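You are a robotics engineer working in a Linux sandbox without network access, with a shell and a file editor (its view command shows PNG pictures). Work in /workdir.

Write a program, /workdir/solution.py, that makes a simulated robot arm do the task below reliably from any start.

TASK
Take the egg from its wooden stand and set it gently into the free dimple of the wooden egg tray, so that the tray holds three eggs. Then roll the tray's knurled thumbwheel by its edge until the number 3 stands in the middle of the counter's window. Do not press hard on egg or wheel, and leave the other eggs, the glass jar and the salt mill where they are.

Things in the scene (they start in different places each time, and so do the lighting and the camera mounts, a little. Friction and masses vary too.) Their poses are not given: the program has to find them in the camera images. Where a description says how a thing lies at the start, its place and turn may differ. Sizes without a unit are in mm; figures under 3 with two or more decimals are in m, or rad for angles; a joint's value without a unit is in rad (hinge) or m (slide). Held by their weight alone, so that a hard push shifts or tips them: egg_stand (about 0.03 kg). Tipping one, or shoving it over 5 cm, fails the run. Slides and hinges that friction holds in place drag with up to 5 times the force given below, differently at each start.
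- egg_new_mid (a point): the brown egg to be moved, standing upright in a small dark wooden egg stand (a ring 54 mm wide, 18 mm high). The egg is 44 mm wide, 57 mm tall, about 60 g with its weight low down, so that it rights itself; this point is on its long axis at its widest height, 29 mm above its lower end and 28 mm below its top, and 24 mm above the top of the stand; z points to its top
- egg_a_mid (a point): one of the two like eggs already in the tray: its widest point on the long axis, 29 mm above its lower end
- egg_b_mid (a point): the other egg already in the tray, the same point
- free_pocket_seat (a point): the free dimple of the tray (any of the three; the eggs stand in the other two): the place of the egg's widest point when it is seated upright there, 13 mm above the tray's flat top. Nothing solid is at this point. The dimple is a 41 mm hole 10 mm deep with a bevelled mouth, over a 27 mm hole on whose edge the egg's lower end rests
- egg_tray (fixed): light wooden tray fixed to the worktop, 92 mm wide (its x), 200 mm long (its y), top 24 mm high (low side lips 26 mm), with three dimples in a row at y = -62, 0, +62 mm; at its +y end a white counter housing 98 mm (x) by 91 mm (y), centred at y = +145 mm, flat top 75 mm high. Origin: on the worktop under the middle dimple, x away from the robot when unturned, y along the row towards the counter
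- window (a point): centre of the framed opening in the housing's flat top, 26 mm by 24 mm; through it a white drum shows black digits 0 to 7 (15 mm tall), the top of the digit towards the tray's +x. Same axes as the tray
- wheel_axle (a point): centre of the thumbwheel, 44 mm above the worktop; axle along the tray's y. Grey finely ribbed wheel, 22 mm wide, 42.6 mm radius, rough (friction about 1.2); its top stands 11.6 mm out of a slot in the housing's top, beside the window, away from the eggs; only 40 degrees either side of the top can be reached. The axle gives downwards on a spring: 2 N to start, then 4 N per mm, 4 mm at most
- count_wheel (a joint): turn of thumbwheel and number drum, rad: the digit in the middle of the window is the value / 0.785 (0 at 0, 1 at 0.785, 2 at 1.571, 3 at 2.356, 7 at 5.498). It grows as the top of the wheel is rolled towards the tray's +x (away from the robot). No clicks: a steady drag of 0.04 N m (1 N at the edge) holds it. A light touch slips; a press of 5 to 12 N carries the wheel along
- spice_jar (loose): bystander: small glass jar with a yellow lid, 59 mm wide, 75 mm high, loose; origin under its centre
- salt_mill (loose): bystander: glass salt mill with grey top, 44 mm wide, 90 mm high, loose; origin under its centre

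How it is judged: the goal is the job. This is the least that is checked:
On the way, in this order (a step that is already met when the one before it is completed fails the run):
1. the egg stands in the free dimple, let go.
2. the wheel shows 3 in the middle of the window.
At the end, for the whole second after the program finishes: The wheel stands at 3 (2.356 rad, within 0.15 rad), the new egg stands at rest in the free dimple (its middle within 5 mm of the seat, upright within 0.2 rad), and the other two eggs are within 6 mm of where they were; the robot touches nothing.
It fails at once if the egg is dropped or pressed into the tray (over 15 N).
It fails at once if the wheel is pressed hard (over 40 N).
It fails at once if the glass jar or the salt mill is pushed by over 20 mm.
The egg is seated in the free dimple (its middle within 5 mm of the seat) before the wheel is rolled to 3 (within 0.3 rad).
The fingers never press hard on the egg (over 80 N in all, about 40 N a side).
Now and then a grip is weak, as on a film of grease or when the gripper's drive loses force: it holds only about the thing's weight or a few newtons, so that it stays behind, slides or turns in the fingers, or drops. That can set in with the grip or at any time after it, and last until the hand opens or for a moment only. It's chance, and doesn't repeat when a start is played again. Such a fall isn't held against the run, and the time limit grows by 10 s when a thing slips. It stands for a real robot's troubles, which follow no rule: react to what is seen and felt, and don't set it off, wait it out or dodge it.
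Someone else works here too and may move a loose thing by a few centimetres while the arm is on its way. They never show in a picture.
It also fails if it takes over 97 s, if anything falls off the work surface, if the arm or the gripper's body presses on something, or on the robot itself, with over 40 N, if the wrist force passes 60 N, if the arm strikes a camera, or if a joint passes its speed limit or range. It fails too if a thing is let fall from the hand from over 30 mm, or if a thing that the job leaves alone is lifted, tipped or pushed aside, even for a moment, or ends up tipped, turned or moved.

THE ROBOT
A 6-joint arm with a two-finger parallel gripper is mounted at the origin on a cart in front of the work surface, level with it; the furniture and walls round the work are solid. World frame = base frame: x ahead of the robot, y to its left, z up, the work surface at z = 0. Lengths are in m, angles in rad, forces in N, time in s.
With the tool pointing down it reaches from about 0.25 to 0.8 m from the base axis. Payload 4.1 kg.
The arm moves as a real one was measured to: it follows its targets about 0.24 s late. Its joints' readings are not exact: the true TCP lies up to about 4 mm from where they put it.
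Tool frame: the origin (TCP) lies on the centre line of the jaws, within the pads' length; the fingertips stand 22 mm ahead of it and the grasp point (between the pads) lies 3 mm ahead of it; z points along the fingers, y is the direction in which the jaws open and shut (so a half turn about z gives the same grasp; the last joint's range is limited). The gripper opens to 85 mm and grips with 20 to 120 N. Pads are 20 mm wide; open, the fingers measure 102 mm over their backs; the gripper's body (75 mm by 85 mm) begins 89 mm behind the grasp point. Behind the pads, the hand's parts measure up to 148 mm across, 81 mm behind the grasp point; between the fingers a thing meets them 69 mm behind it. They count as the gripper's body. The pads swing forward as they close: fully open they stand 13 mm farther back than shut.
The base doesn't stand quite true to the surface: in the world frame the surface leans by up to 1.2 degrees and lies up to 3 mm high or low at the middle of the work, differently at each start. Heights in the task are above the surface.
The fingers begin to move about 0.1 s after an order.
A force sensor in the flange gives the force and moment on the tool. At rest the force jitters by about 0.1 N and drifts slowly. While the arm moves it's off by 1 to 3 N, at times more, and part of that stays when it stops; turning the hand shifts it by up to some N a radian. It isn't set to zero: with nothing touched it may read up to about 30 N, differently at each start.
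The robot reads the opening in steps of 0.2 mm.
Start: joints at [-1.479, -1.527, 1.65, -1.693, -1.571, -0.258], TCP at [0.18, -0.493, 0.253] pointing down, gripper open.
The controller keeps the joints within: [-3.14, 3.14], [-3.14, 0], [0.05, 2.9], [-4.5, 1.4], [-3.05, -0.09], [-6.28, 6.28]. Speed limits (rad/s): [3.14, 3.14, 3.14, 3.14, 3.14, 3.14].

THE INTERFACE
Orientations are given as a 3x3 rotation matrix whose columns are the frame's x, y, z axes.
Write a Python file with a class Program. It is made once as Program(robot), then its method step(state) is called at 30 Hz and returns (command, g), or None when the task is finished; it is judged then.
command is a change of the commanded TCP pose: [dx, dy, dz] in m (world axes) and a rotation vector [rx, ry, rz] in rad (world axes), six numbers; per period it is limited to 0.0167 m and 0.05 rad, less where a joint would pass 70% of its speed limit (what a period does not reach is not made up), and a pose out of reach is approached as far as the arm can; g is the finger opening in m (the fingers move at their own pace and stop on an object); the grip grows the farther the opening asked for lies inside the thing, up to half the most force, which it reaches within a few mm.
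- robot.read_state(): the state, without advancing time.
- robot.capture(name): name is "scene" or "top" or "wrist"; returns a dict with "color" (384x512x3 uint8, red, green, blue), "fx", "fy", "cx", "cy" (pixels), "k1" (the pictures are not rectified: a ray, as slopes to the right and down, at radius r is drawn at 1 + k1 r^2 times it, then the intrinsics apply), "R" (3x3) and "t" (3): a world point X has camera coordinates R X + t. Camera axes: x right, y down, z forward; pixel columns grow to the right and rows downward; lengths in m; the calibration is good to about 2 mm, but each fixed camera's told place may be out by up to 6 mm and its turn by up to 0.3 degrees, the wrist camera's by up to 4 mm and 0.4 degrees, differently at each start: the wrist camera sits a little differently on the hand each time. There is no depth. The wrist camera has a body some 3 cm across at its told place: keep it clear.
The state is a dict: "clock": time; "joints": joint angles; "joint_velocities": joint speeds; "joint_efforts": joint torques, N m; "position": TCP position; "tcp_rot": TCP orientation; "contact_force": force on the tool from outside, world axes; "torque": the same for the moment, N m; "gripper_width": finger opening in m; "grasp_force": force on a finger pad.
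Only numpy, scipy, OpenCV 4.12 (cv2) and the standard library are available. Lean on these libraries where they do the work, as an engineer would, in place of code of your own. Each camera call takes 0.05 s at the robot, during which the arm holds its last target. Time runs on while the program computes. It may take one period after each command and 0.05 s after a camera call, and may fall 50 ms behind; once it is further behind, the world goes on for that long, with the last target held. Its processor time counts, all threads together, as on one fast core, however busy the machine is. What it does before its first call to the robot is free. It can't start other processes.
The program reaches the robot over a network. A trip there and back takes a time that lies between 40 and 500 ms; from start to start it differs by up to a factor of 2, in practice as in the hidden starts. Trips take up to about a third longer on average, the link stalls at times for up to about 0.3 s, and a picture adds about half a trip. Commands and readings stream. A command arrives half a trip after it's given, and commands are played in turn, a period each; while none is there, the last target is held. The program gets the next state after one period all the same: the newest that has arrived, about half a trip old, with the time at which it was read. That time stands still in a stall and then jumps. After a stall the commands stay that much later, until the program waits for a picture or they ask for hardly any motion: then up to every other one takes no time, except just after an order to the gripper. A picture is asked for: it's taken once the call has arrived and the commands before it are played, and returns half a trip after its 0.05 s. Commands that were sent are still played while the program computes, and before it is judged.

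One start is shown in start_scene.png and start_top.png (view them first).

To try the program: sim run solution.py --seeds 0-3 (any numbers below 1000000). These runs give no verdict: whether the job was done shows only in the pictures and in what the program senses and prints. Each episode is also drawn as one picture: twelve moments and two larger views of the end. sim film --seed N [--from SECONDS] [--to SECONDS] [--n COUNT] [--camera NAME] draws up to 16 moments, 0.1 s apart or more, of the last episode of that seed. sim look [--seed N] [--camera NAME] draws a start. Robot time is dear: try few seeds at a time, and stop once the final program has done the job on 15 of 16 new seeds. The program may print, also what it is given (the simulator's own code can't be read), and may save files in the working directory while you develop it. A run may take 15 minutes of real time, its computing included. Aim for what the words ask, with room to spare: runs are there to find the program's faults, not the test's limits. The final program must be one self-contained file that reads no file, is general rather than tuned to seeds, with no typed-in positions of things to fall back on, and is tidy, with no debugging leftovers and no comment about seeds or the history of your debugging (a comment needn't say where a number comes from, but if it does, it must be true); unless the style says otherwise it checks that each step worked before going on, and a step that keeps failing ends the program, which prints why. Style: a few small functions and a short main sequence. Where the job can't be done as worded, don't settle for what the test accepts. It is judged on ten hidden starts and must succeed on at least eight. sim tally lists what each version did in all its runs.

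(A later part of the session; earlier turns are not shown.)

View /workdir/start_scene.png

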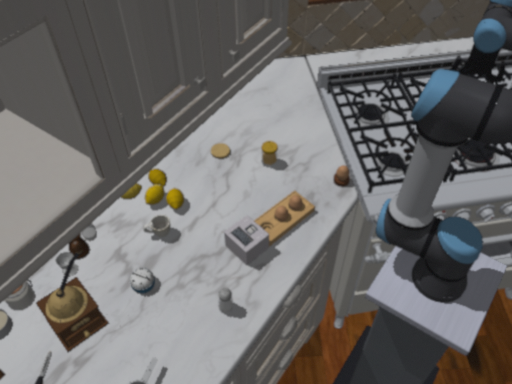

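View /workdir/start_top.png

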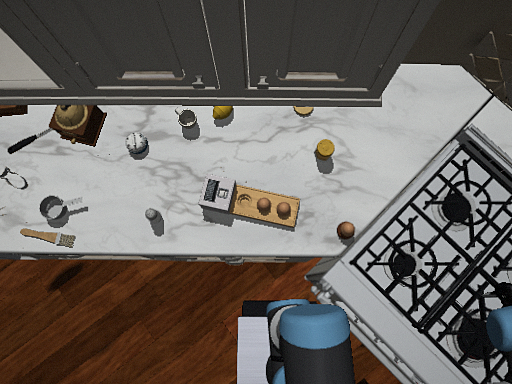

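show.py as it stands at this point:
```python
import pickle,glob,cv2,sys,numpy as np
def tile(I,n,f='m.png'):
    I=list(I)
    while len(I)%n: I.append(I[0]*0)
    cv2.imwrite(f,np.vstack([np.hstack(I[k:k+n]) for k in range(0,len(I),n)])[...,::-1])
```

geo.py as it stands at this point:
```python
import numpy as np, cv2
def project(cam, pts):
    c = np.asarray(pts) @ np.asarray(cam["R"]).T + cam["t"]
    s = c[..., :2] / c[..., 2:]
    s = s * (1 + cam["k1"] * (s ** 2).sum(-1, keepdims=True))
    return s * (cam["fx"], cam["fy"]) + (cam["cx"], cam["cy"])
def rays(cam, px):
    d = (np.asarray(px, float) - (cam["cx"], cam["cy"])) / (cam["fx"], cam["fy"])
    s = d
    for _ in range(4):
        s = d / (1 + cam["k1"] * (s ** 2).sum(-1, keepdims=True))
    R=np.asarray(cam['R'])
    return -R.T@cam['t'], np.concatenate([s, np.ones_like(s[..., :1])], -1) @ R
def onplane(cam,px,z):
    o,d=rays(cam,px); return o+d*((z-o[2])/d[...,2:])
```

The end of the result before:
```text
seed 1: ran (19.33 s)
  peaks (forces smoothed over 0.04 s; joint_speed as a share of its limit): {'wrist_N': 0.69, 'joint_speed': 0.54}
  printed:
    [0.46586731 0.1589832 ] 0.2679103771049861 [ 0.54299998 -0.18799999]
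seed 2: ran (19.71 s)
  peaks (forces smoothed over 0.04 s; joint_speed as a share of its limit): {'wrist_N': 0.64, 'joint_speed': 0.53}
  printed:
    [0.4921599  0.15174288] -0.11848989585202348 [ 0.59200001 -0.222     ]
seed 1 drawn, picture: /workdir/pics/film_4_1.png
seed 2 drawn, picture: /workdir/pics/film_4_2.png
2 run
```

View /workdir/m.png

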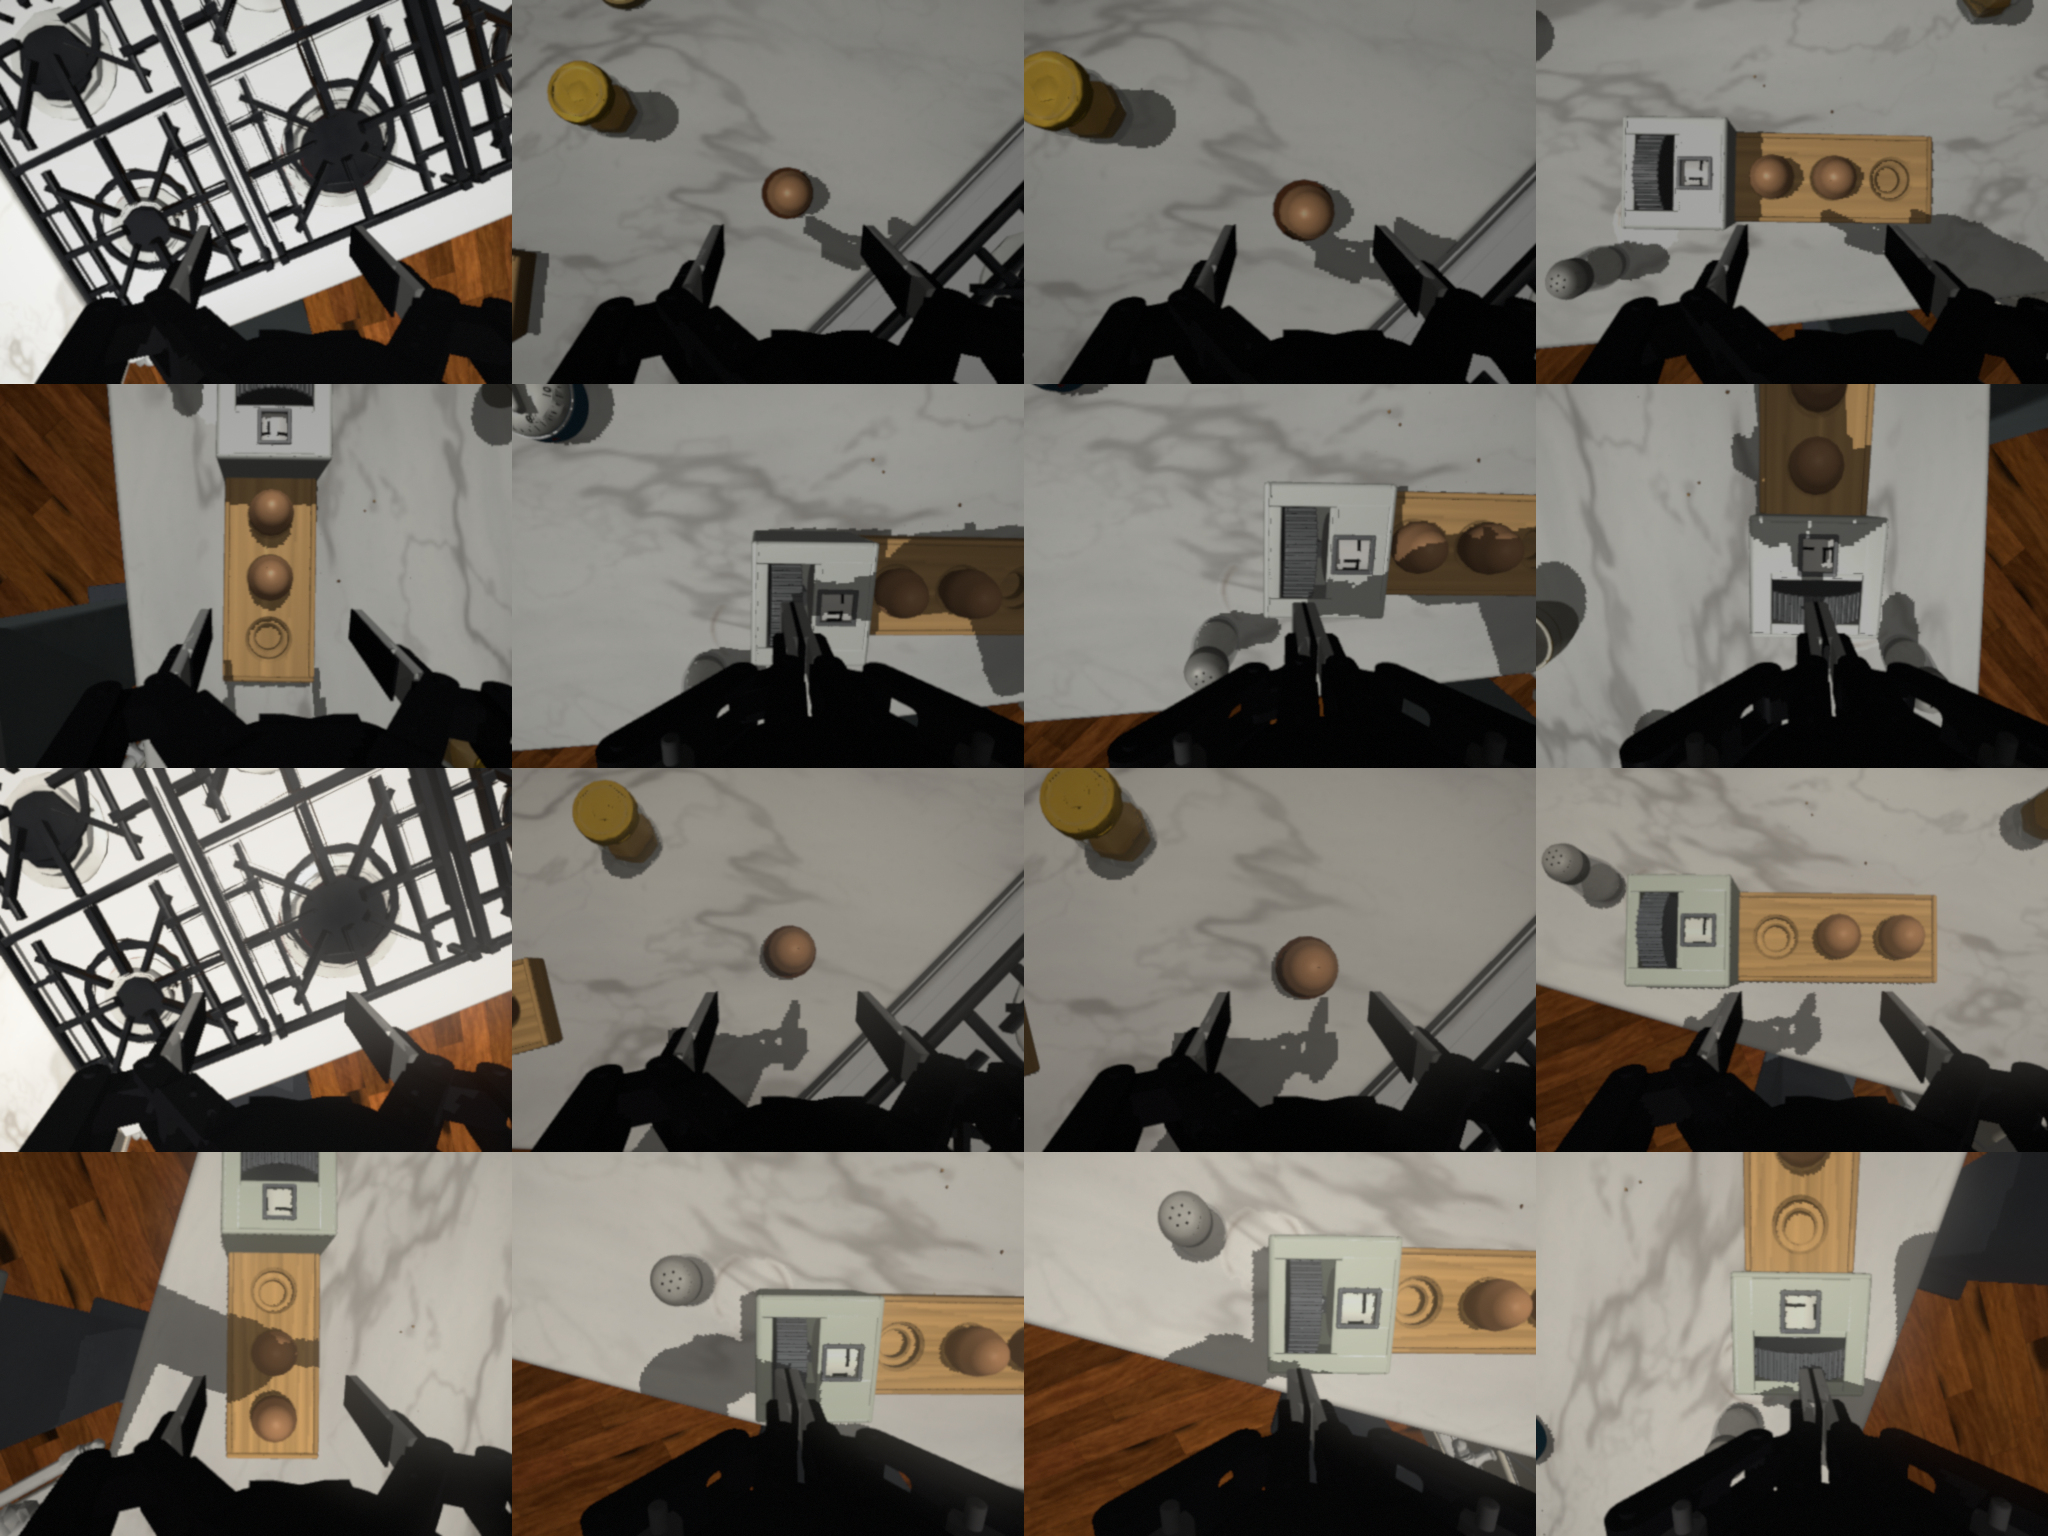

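```bash
cd /workdir; python3 -c "
from show import *
from geo import *
I=[]
for f in sorted(glob.glob('d/p1*')):
  P={p[0]:p[1]['color'] for p in pickle.load(open(f,'rb'))[1]}
  for n,x,y,r in(('tray0',150,168,64),('wheel0',315,215,48),('wheel0b',320,165,48),('wheel-90',274,170,48),('egg2',282,205,48),('egg2',195,260,48),('egg2',370,260,48),('tray90',275,280 if not I[7:] else 140,48)):
    I.append(cv2.convertScaleAbs(cv2.resize(P[n][y-r:y+r,x-r:x+r],(480,480),interpolation=cv2.INTER_CUBIC),alpha=1.3))
tile(I,4)
np.set_printoptions(precision=2,suppress=True,linewidth=200)
for f in sorted(glob.glob('d/p1*')):
  L,P=pickle.load(open(f,'rb'))
  for n,c,p,R,i in P[1:]:
    st=L[min(i+1,len(L)-1)][0]; o=-np.array(c['R']).T@c['t']
    print(n,L[i][0]['clock'],st['clock'],(st['position']-p)*1e3,R.T@(o-p)*1e3,st['contact_force'],st['gripper_width'],st['grasp_force'])
for st,p,R,g in L[40:140:2]: print(round(st['clock'],3),p*1e3,(st['position']-p)*1e3,st['contact_force'])
"
```

View /workdir/m.png

```text
start 0.0 0.5 [0. 0. 0.] [  71.27  -16.48 -166.92] [ -0.38  -2.56 -10.43] 0.085491 0.0
egg1 3.2417 3.55 [-0.05 -0.03  0.01] [  71.16  -16.36 -166.98] [-0.94 -0.76 -9.61] 0.085077 0.0
egg2 4.7417 5.05 [-0.02 -0.    0.05] [  71.26  -16.48 -167.09] [-0.96 -0.2  -9.37] 0.085077 0.0
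tray0 8.1583 8.4667 [ 0.02 -0.06 -0.  ] [  71.34  -16.32 -166.89] [-0.4  -0.79 -9.88] 0.085077 0.0
tray90 10.95 11.275 [-0.01  0.01  0.  ] [  71.36  -16.48 -166.9 ] [-3.78  0.11 -9.64] 0.085077 0.0
wheel0 13.775 14.0917 [-0.   -0.02  0.  ] [  71.24  -16.43 -166.94] [ -0.17  -0.99 -10.51] 0.0 0.0
wheel0b 15.25 15.575 [ 0.03 -0.    0.01] [  71.4   -16.49 -166.93] [ -0.17  -0.19 -10.2 ] 0.0 0.0
wheel-90 18.0333 18.0333 [-0.19  0.02 -0.  ] [  71.24  -16.57 -166.92] [ -1.42  -3.78 -10.  ] 0.0 0.0
start 0.0 0.475 [0. 0. 0.] [  71.26  -16.49 -166.92] [ 1.03 -6.93 -3.16] 0.085491 0.0
egg1 3.15 3.475 [-0.04 -0.04  0.01] [  71.15  -16.31 -167.  ] [ 1.75 -0.45 -1.62] 0.085077 0.0
egg2 4.6333 4.975 [-0.01 -0.    0.04] [  71.26  -16.49 -167.1 ] [ 1.7  -0.33 -1.2 ] 0.085077 0.0
tray0 7.8417 8.1583 [ 0.02 -0.05  0.  ] [  71.27  -16.27 -166.91] [ 1.78  0.54 -1.65] 0.085077 0.0
tray90 10.6167 10.9333 [-0.01  0.01  0.  ] [  71.31  -16.49 -166.91] [-5.58  2.07 -1.59] 0.085077 0.0
wheel0 13.425 13.75 [ 0.01 -0.02  0.01] [  71.24  -16.44 -166.94] [ 2.9   0.95 -2.81] 0.0 0.0
wheel0b 14.9167 15.225 [0.04 0.01 0.01] [  71.39  -16.49 -166.93] [ 3.    1.43 -3.03] 0.0 0.0
wheel-90 17.6833 17.6833 [-0.1  -0.03  0.  ] [  71.25  -16.54 -166.92] [ 0.02 -7.   -3.1 ] 0.0 0.0
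1.775 [ 422.44 -270.98  178.05] [-105.33  -99.11   33.02] [ 0.61 -4.03 -2.46]
1.842 [ 436.82 -257.81  173.59] [-104.36  -98.42   32.72] [ 2.34 -3.6   0.85]
1.908 [ 450.3  -245.45  169.42] [-102.09  -96.52   32.  ] [ 3.06 -2.87 -0.8 ]
1.975 [ 462.74 -234.05  165.56] [-98.62 -93.49  30.91] [ 2.13 -2.77 -1.65]
2.05 [ 474.04 -223.7   162.07] [-92.08 -87.58  28.81] [ 2.02 -2.77 -1.74]
2.108 [ 484.06 -214.52  158.96] [-88.48 -84.27  27.73] [ 1.46 -1.99 -2.4 ]
2.175 [ 492.72 -206.58  156.28] [-82.   -78.25  25.73] [ 4.74 -0.25 -2.48]
2.25 [ 499.92 -199.98  154.05] [-72.93 -69.76  22.91] [ 4.51 -1.35 -2.93]
2.317 [ 505.6  -194.78  152.29] [-64.97 -62.25  20.43] [ 3.96 -1.22 -1.1 ]
2.375 [ 509.7  -191.03  151.02] [-57.88 -55.55  18.25] [ 2.41 -0.82 -0.74]
2.45 [ 512.17 -188.76  150.26] [-47.19 -45.37  14.87] [ 2.1  -2.57 -1.49]
2.508 [ 513. -188.  150.] [-38.77 -37.37  12.24] [ 1.95  0.4  -1.09]
2.583 [ 513. -188.  150.] [-28.31 -27.4    8.95] [ 2.62  0.54 -2.05]
2.65 [ 513. -188.  150.] [-20.45 -19.87   6.47] [ 2.57 -0.16 -0.85]
2.717 [ 513. -188.  150.] [-14.03 -13.68   4.43] [ 2.41 -1.32 -1.29]
2.775 [ 513. -188.  150.] [-9.63 -9.41  3.03] [ 1.55 -0.3  -0.76]
2.85 [ 513. -188.  150.] [-5.65 -5.51  1.76] [ 2.36 -0.45 -1.64]
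2.917 [ 513. -188.  150.] [-3.42 -3.33  1.07] [ 1.38 -0.62 -1.86]
2.983 [ 513. -188.  150.] [-2.04 -1.98  0.62] [ 1.28 -0.37 -1.8 ]
3.05 [ 513. -188.  150.] [-1.2  -1.16  0.36] [ 1.7  -0.78 -1.82]
3.1 [ 513. -188.  150.] [-0.81 -0.78  0.24] [ 1.43 -0.4  -1.61]
3.475 [ 513.45 -188.    148.49] [-0.49 -0.04  1.52] [ 1.75 -0.45 -1.62]
3.542 [ 514.75 -188.    144.15] [-1.78 -0.03  5.86] [ 1.49 -0.38 -1.84]
3.6 [ 516.75 -188.    137.5 ] [-3.77 -0.02 12.51] [ 1.63 -0.32 -1.81]
3.675 [ 519.2  -188.    129.34] [-6.2  -0.01 20.67] [ 1.57 -0.48 -1.53]
3.733 [ 521.8  -188.    120.66] [-8.75 -0.02 29.22] [ 1.51 -0.29 -1.56]
3.808 [ 524.25 -188.    112.5 ] [-10.84  -0.05  36.39] [ 1.42 -0.22 -1.36]
3.875 [ 526.25 -188.    105.85] [-12.07  -0.09  40.65] [ 1.21  0.12 -1.57]
3.942 [ 527.55 -188.    101.51] [-12.11  -0.12  41.02] [ 0.96 -0.51 -2.35]
4.0 [ 528. -188.  100.] [-11.12  -0.13  37.71] [ 1.28  0.1  -1.63]
4.058 [ 528. -188.  100.] [-9.37 -0.18 32.05] [ 2.31  0.38 -1.05]
4.142 [ 528. -188.  100.] [-6.73 -0.2  23.2 ] [ 2.27  0.38 -0.82]
4.208 [ 528. -188.  100.] [-4.76 -0.17 16.41] [ 2.34 -0.68 -1.74]
4.275 [ 528. -188.  100.] [-3.11 -0.15 10.79] [ 2.64 -0.07 -1.75]
4.325 [ 528. -188.  100.] [-2.24 -0.08  7.52] [ 1.99 -0.23 -1.76]
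4.4 [ 528. -188.  100.] [-1.31 -0.03  4.26] [ 1.6  -0.01 -1.04]
4.475 [ 528. -188.  100.] [-0.74 -0.01  2.39] [ 1.8  -0.35 -1.42]
4.542 [ 528. -188.  100.] [-0.45  0.    1.39] [ 1.93 -0.31 -1.4 ]
4.6 [ 528. -188.  100.] [-0.28 -0.    0.87] [ 2.11 -0.34 -1.36]
4.975 [ 527.55 -188.    101.51] [ 0.44 -0.   -1.47] [ 1.7  -0.33 -1.2 ]
5.042 [ 526.25 -188.    105.85] [ 1.75  0.   -5.82] [ 1.65 -0.14 -1.06]
5.092 [ 524.25 -188.    112.5 ] [  3.74  -0.   -12.48] [ 1.66 -0.26 -1.12]
5.175 [ 521.8  -188.    120.66] [  6.19   0.   -20.64] [ 1.7  -0.23 -1.24]
5.242 [ 519.2  -188.    129.34] [  8.68  -0.   -29.18] [ 1.69  0.08 -1.68]
5.308 [ 516.75 -188.    137.5 ] [ 10.82   0.01 -36.39] [ 1.64 -0.11 -1.88]
5.375 [ 514.75 -188.    144.15] [ 12.08   0.04 -40.7 ] [ 1.82 -0.4  -3.15]
5.442 [ 513.45 -188.    148.49] [ 12.2    0.03 -41.03] [ 2.4  -0.27 -2.77]
5.5 [ 513. -188.  150.] [ 11.27  -0.02 -37.74] [ 1.98 -0.76 -2.47]
5.575 [ 512.61 -186.63  150.04] [  9.53  -1.47 -30.33] [ 3.04 -0.06 -2.39]
5.625 [ 511.44 -182.52  150.15] [  9.18  -5.63 -25.1 ] [ 1.42  0.33 -2.13]
```

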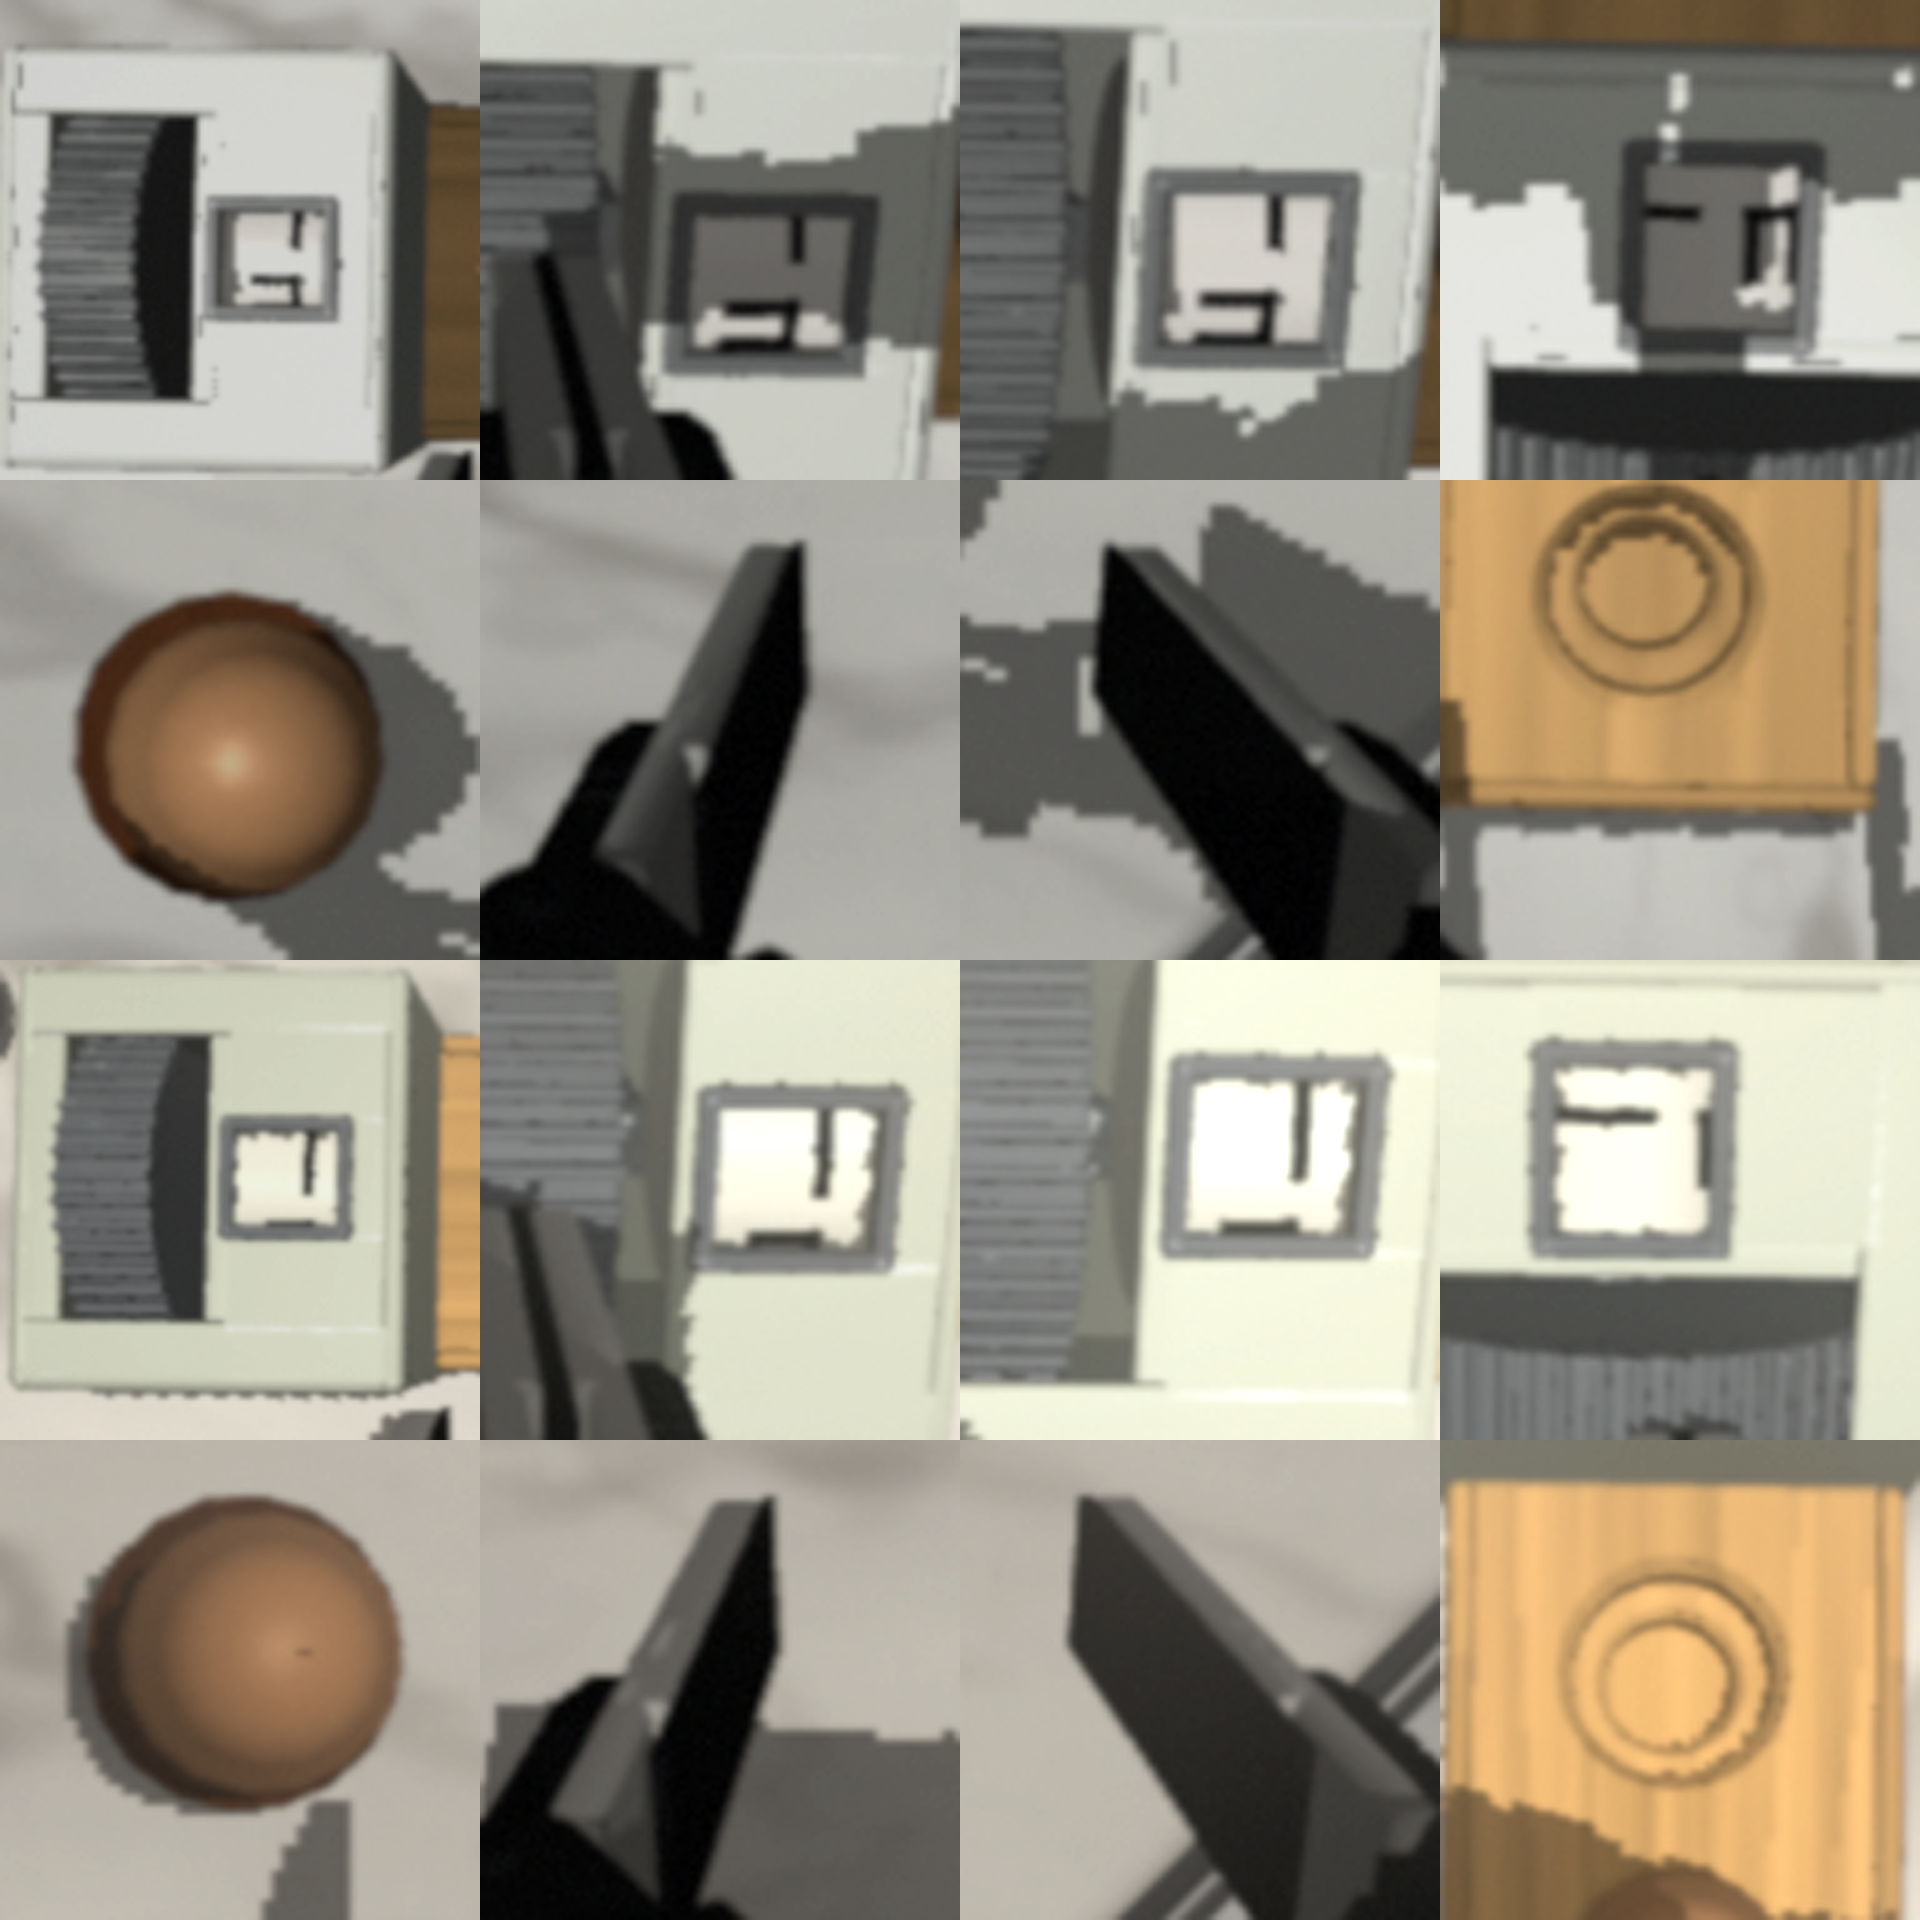

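```bash
cd /workdir; cat > a1.py <<'E'
from show import *
from geo import *
exec(open('coarse.py').read())
I=[];J=[]
for f in sorted(glob.glob('d/p1*')):
  P={p[0]:p[1] for p in pickle.load(open(f,'rb'))[1]}
  (c,yaw),e=coarse(P['top']);T=Rot.from_euler('z',yaw).as_matrix()
  for n in('tray0','wheel0b'):
    im,_=plan_view(P[n],np.r_[c,.075]+T@[0,.145,0],T,(.06,.06),.000125)
    im=im.copy(); im[::80,::4]=(255,0,0); im[::4,::80]=(255,0,0); I.append(im)
  for n in('top','egg2','tray0','wheel0b'):
    f_=cv2.GaussianBlur(P[n]['color'].astype(np.float32),(0,0),.8)
    g=f_.reshape(-1,3); k=(g.min(1)>.75*g.max(1))&(g.min(1)>60); w=np.median(g[k],0); print(w); f_/=w
    h=cv2.cvtColor(f_,cv2.COLOR_RGB2HSV)
    a=cv2.applyColorMap(np.clip(h[...,0]*255/60,0,255).astype(np.uint8),cv2.COLORMAP_JET)[...,::-1]*((h[...,1:2]>.25)&(h[...,2:]>.08))
    J+= [a,cv2.applyColorMap((h[...,1]*255).astype(np.uint8),cv2.COLORMAP_JET)[...,::-1]]
tile(I,2);tile(J,4,'m2.png')
E
python3 a1.py
```

View /workdir/m.png

View /workdir/m2.png

```text
[206.07631 204.2599  200.18576]
[128.22586 127.80107 123.20723]
[142.66916 142.13719 137.23735]
[148.30344 147.67717 142.63936]
[200.34836 197.90317 188.67757]
[140.3882  136.41092 128.45255]
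[159.93988 155.7262  146.22054]
[186.2714  181.18513 170.42026]
```

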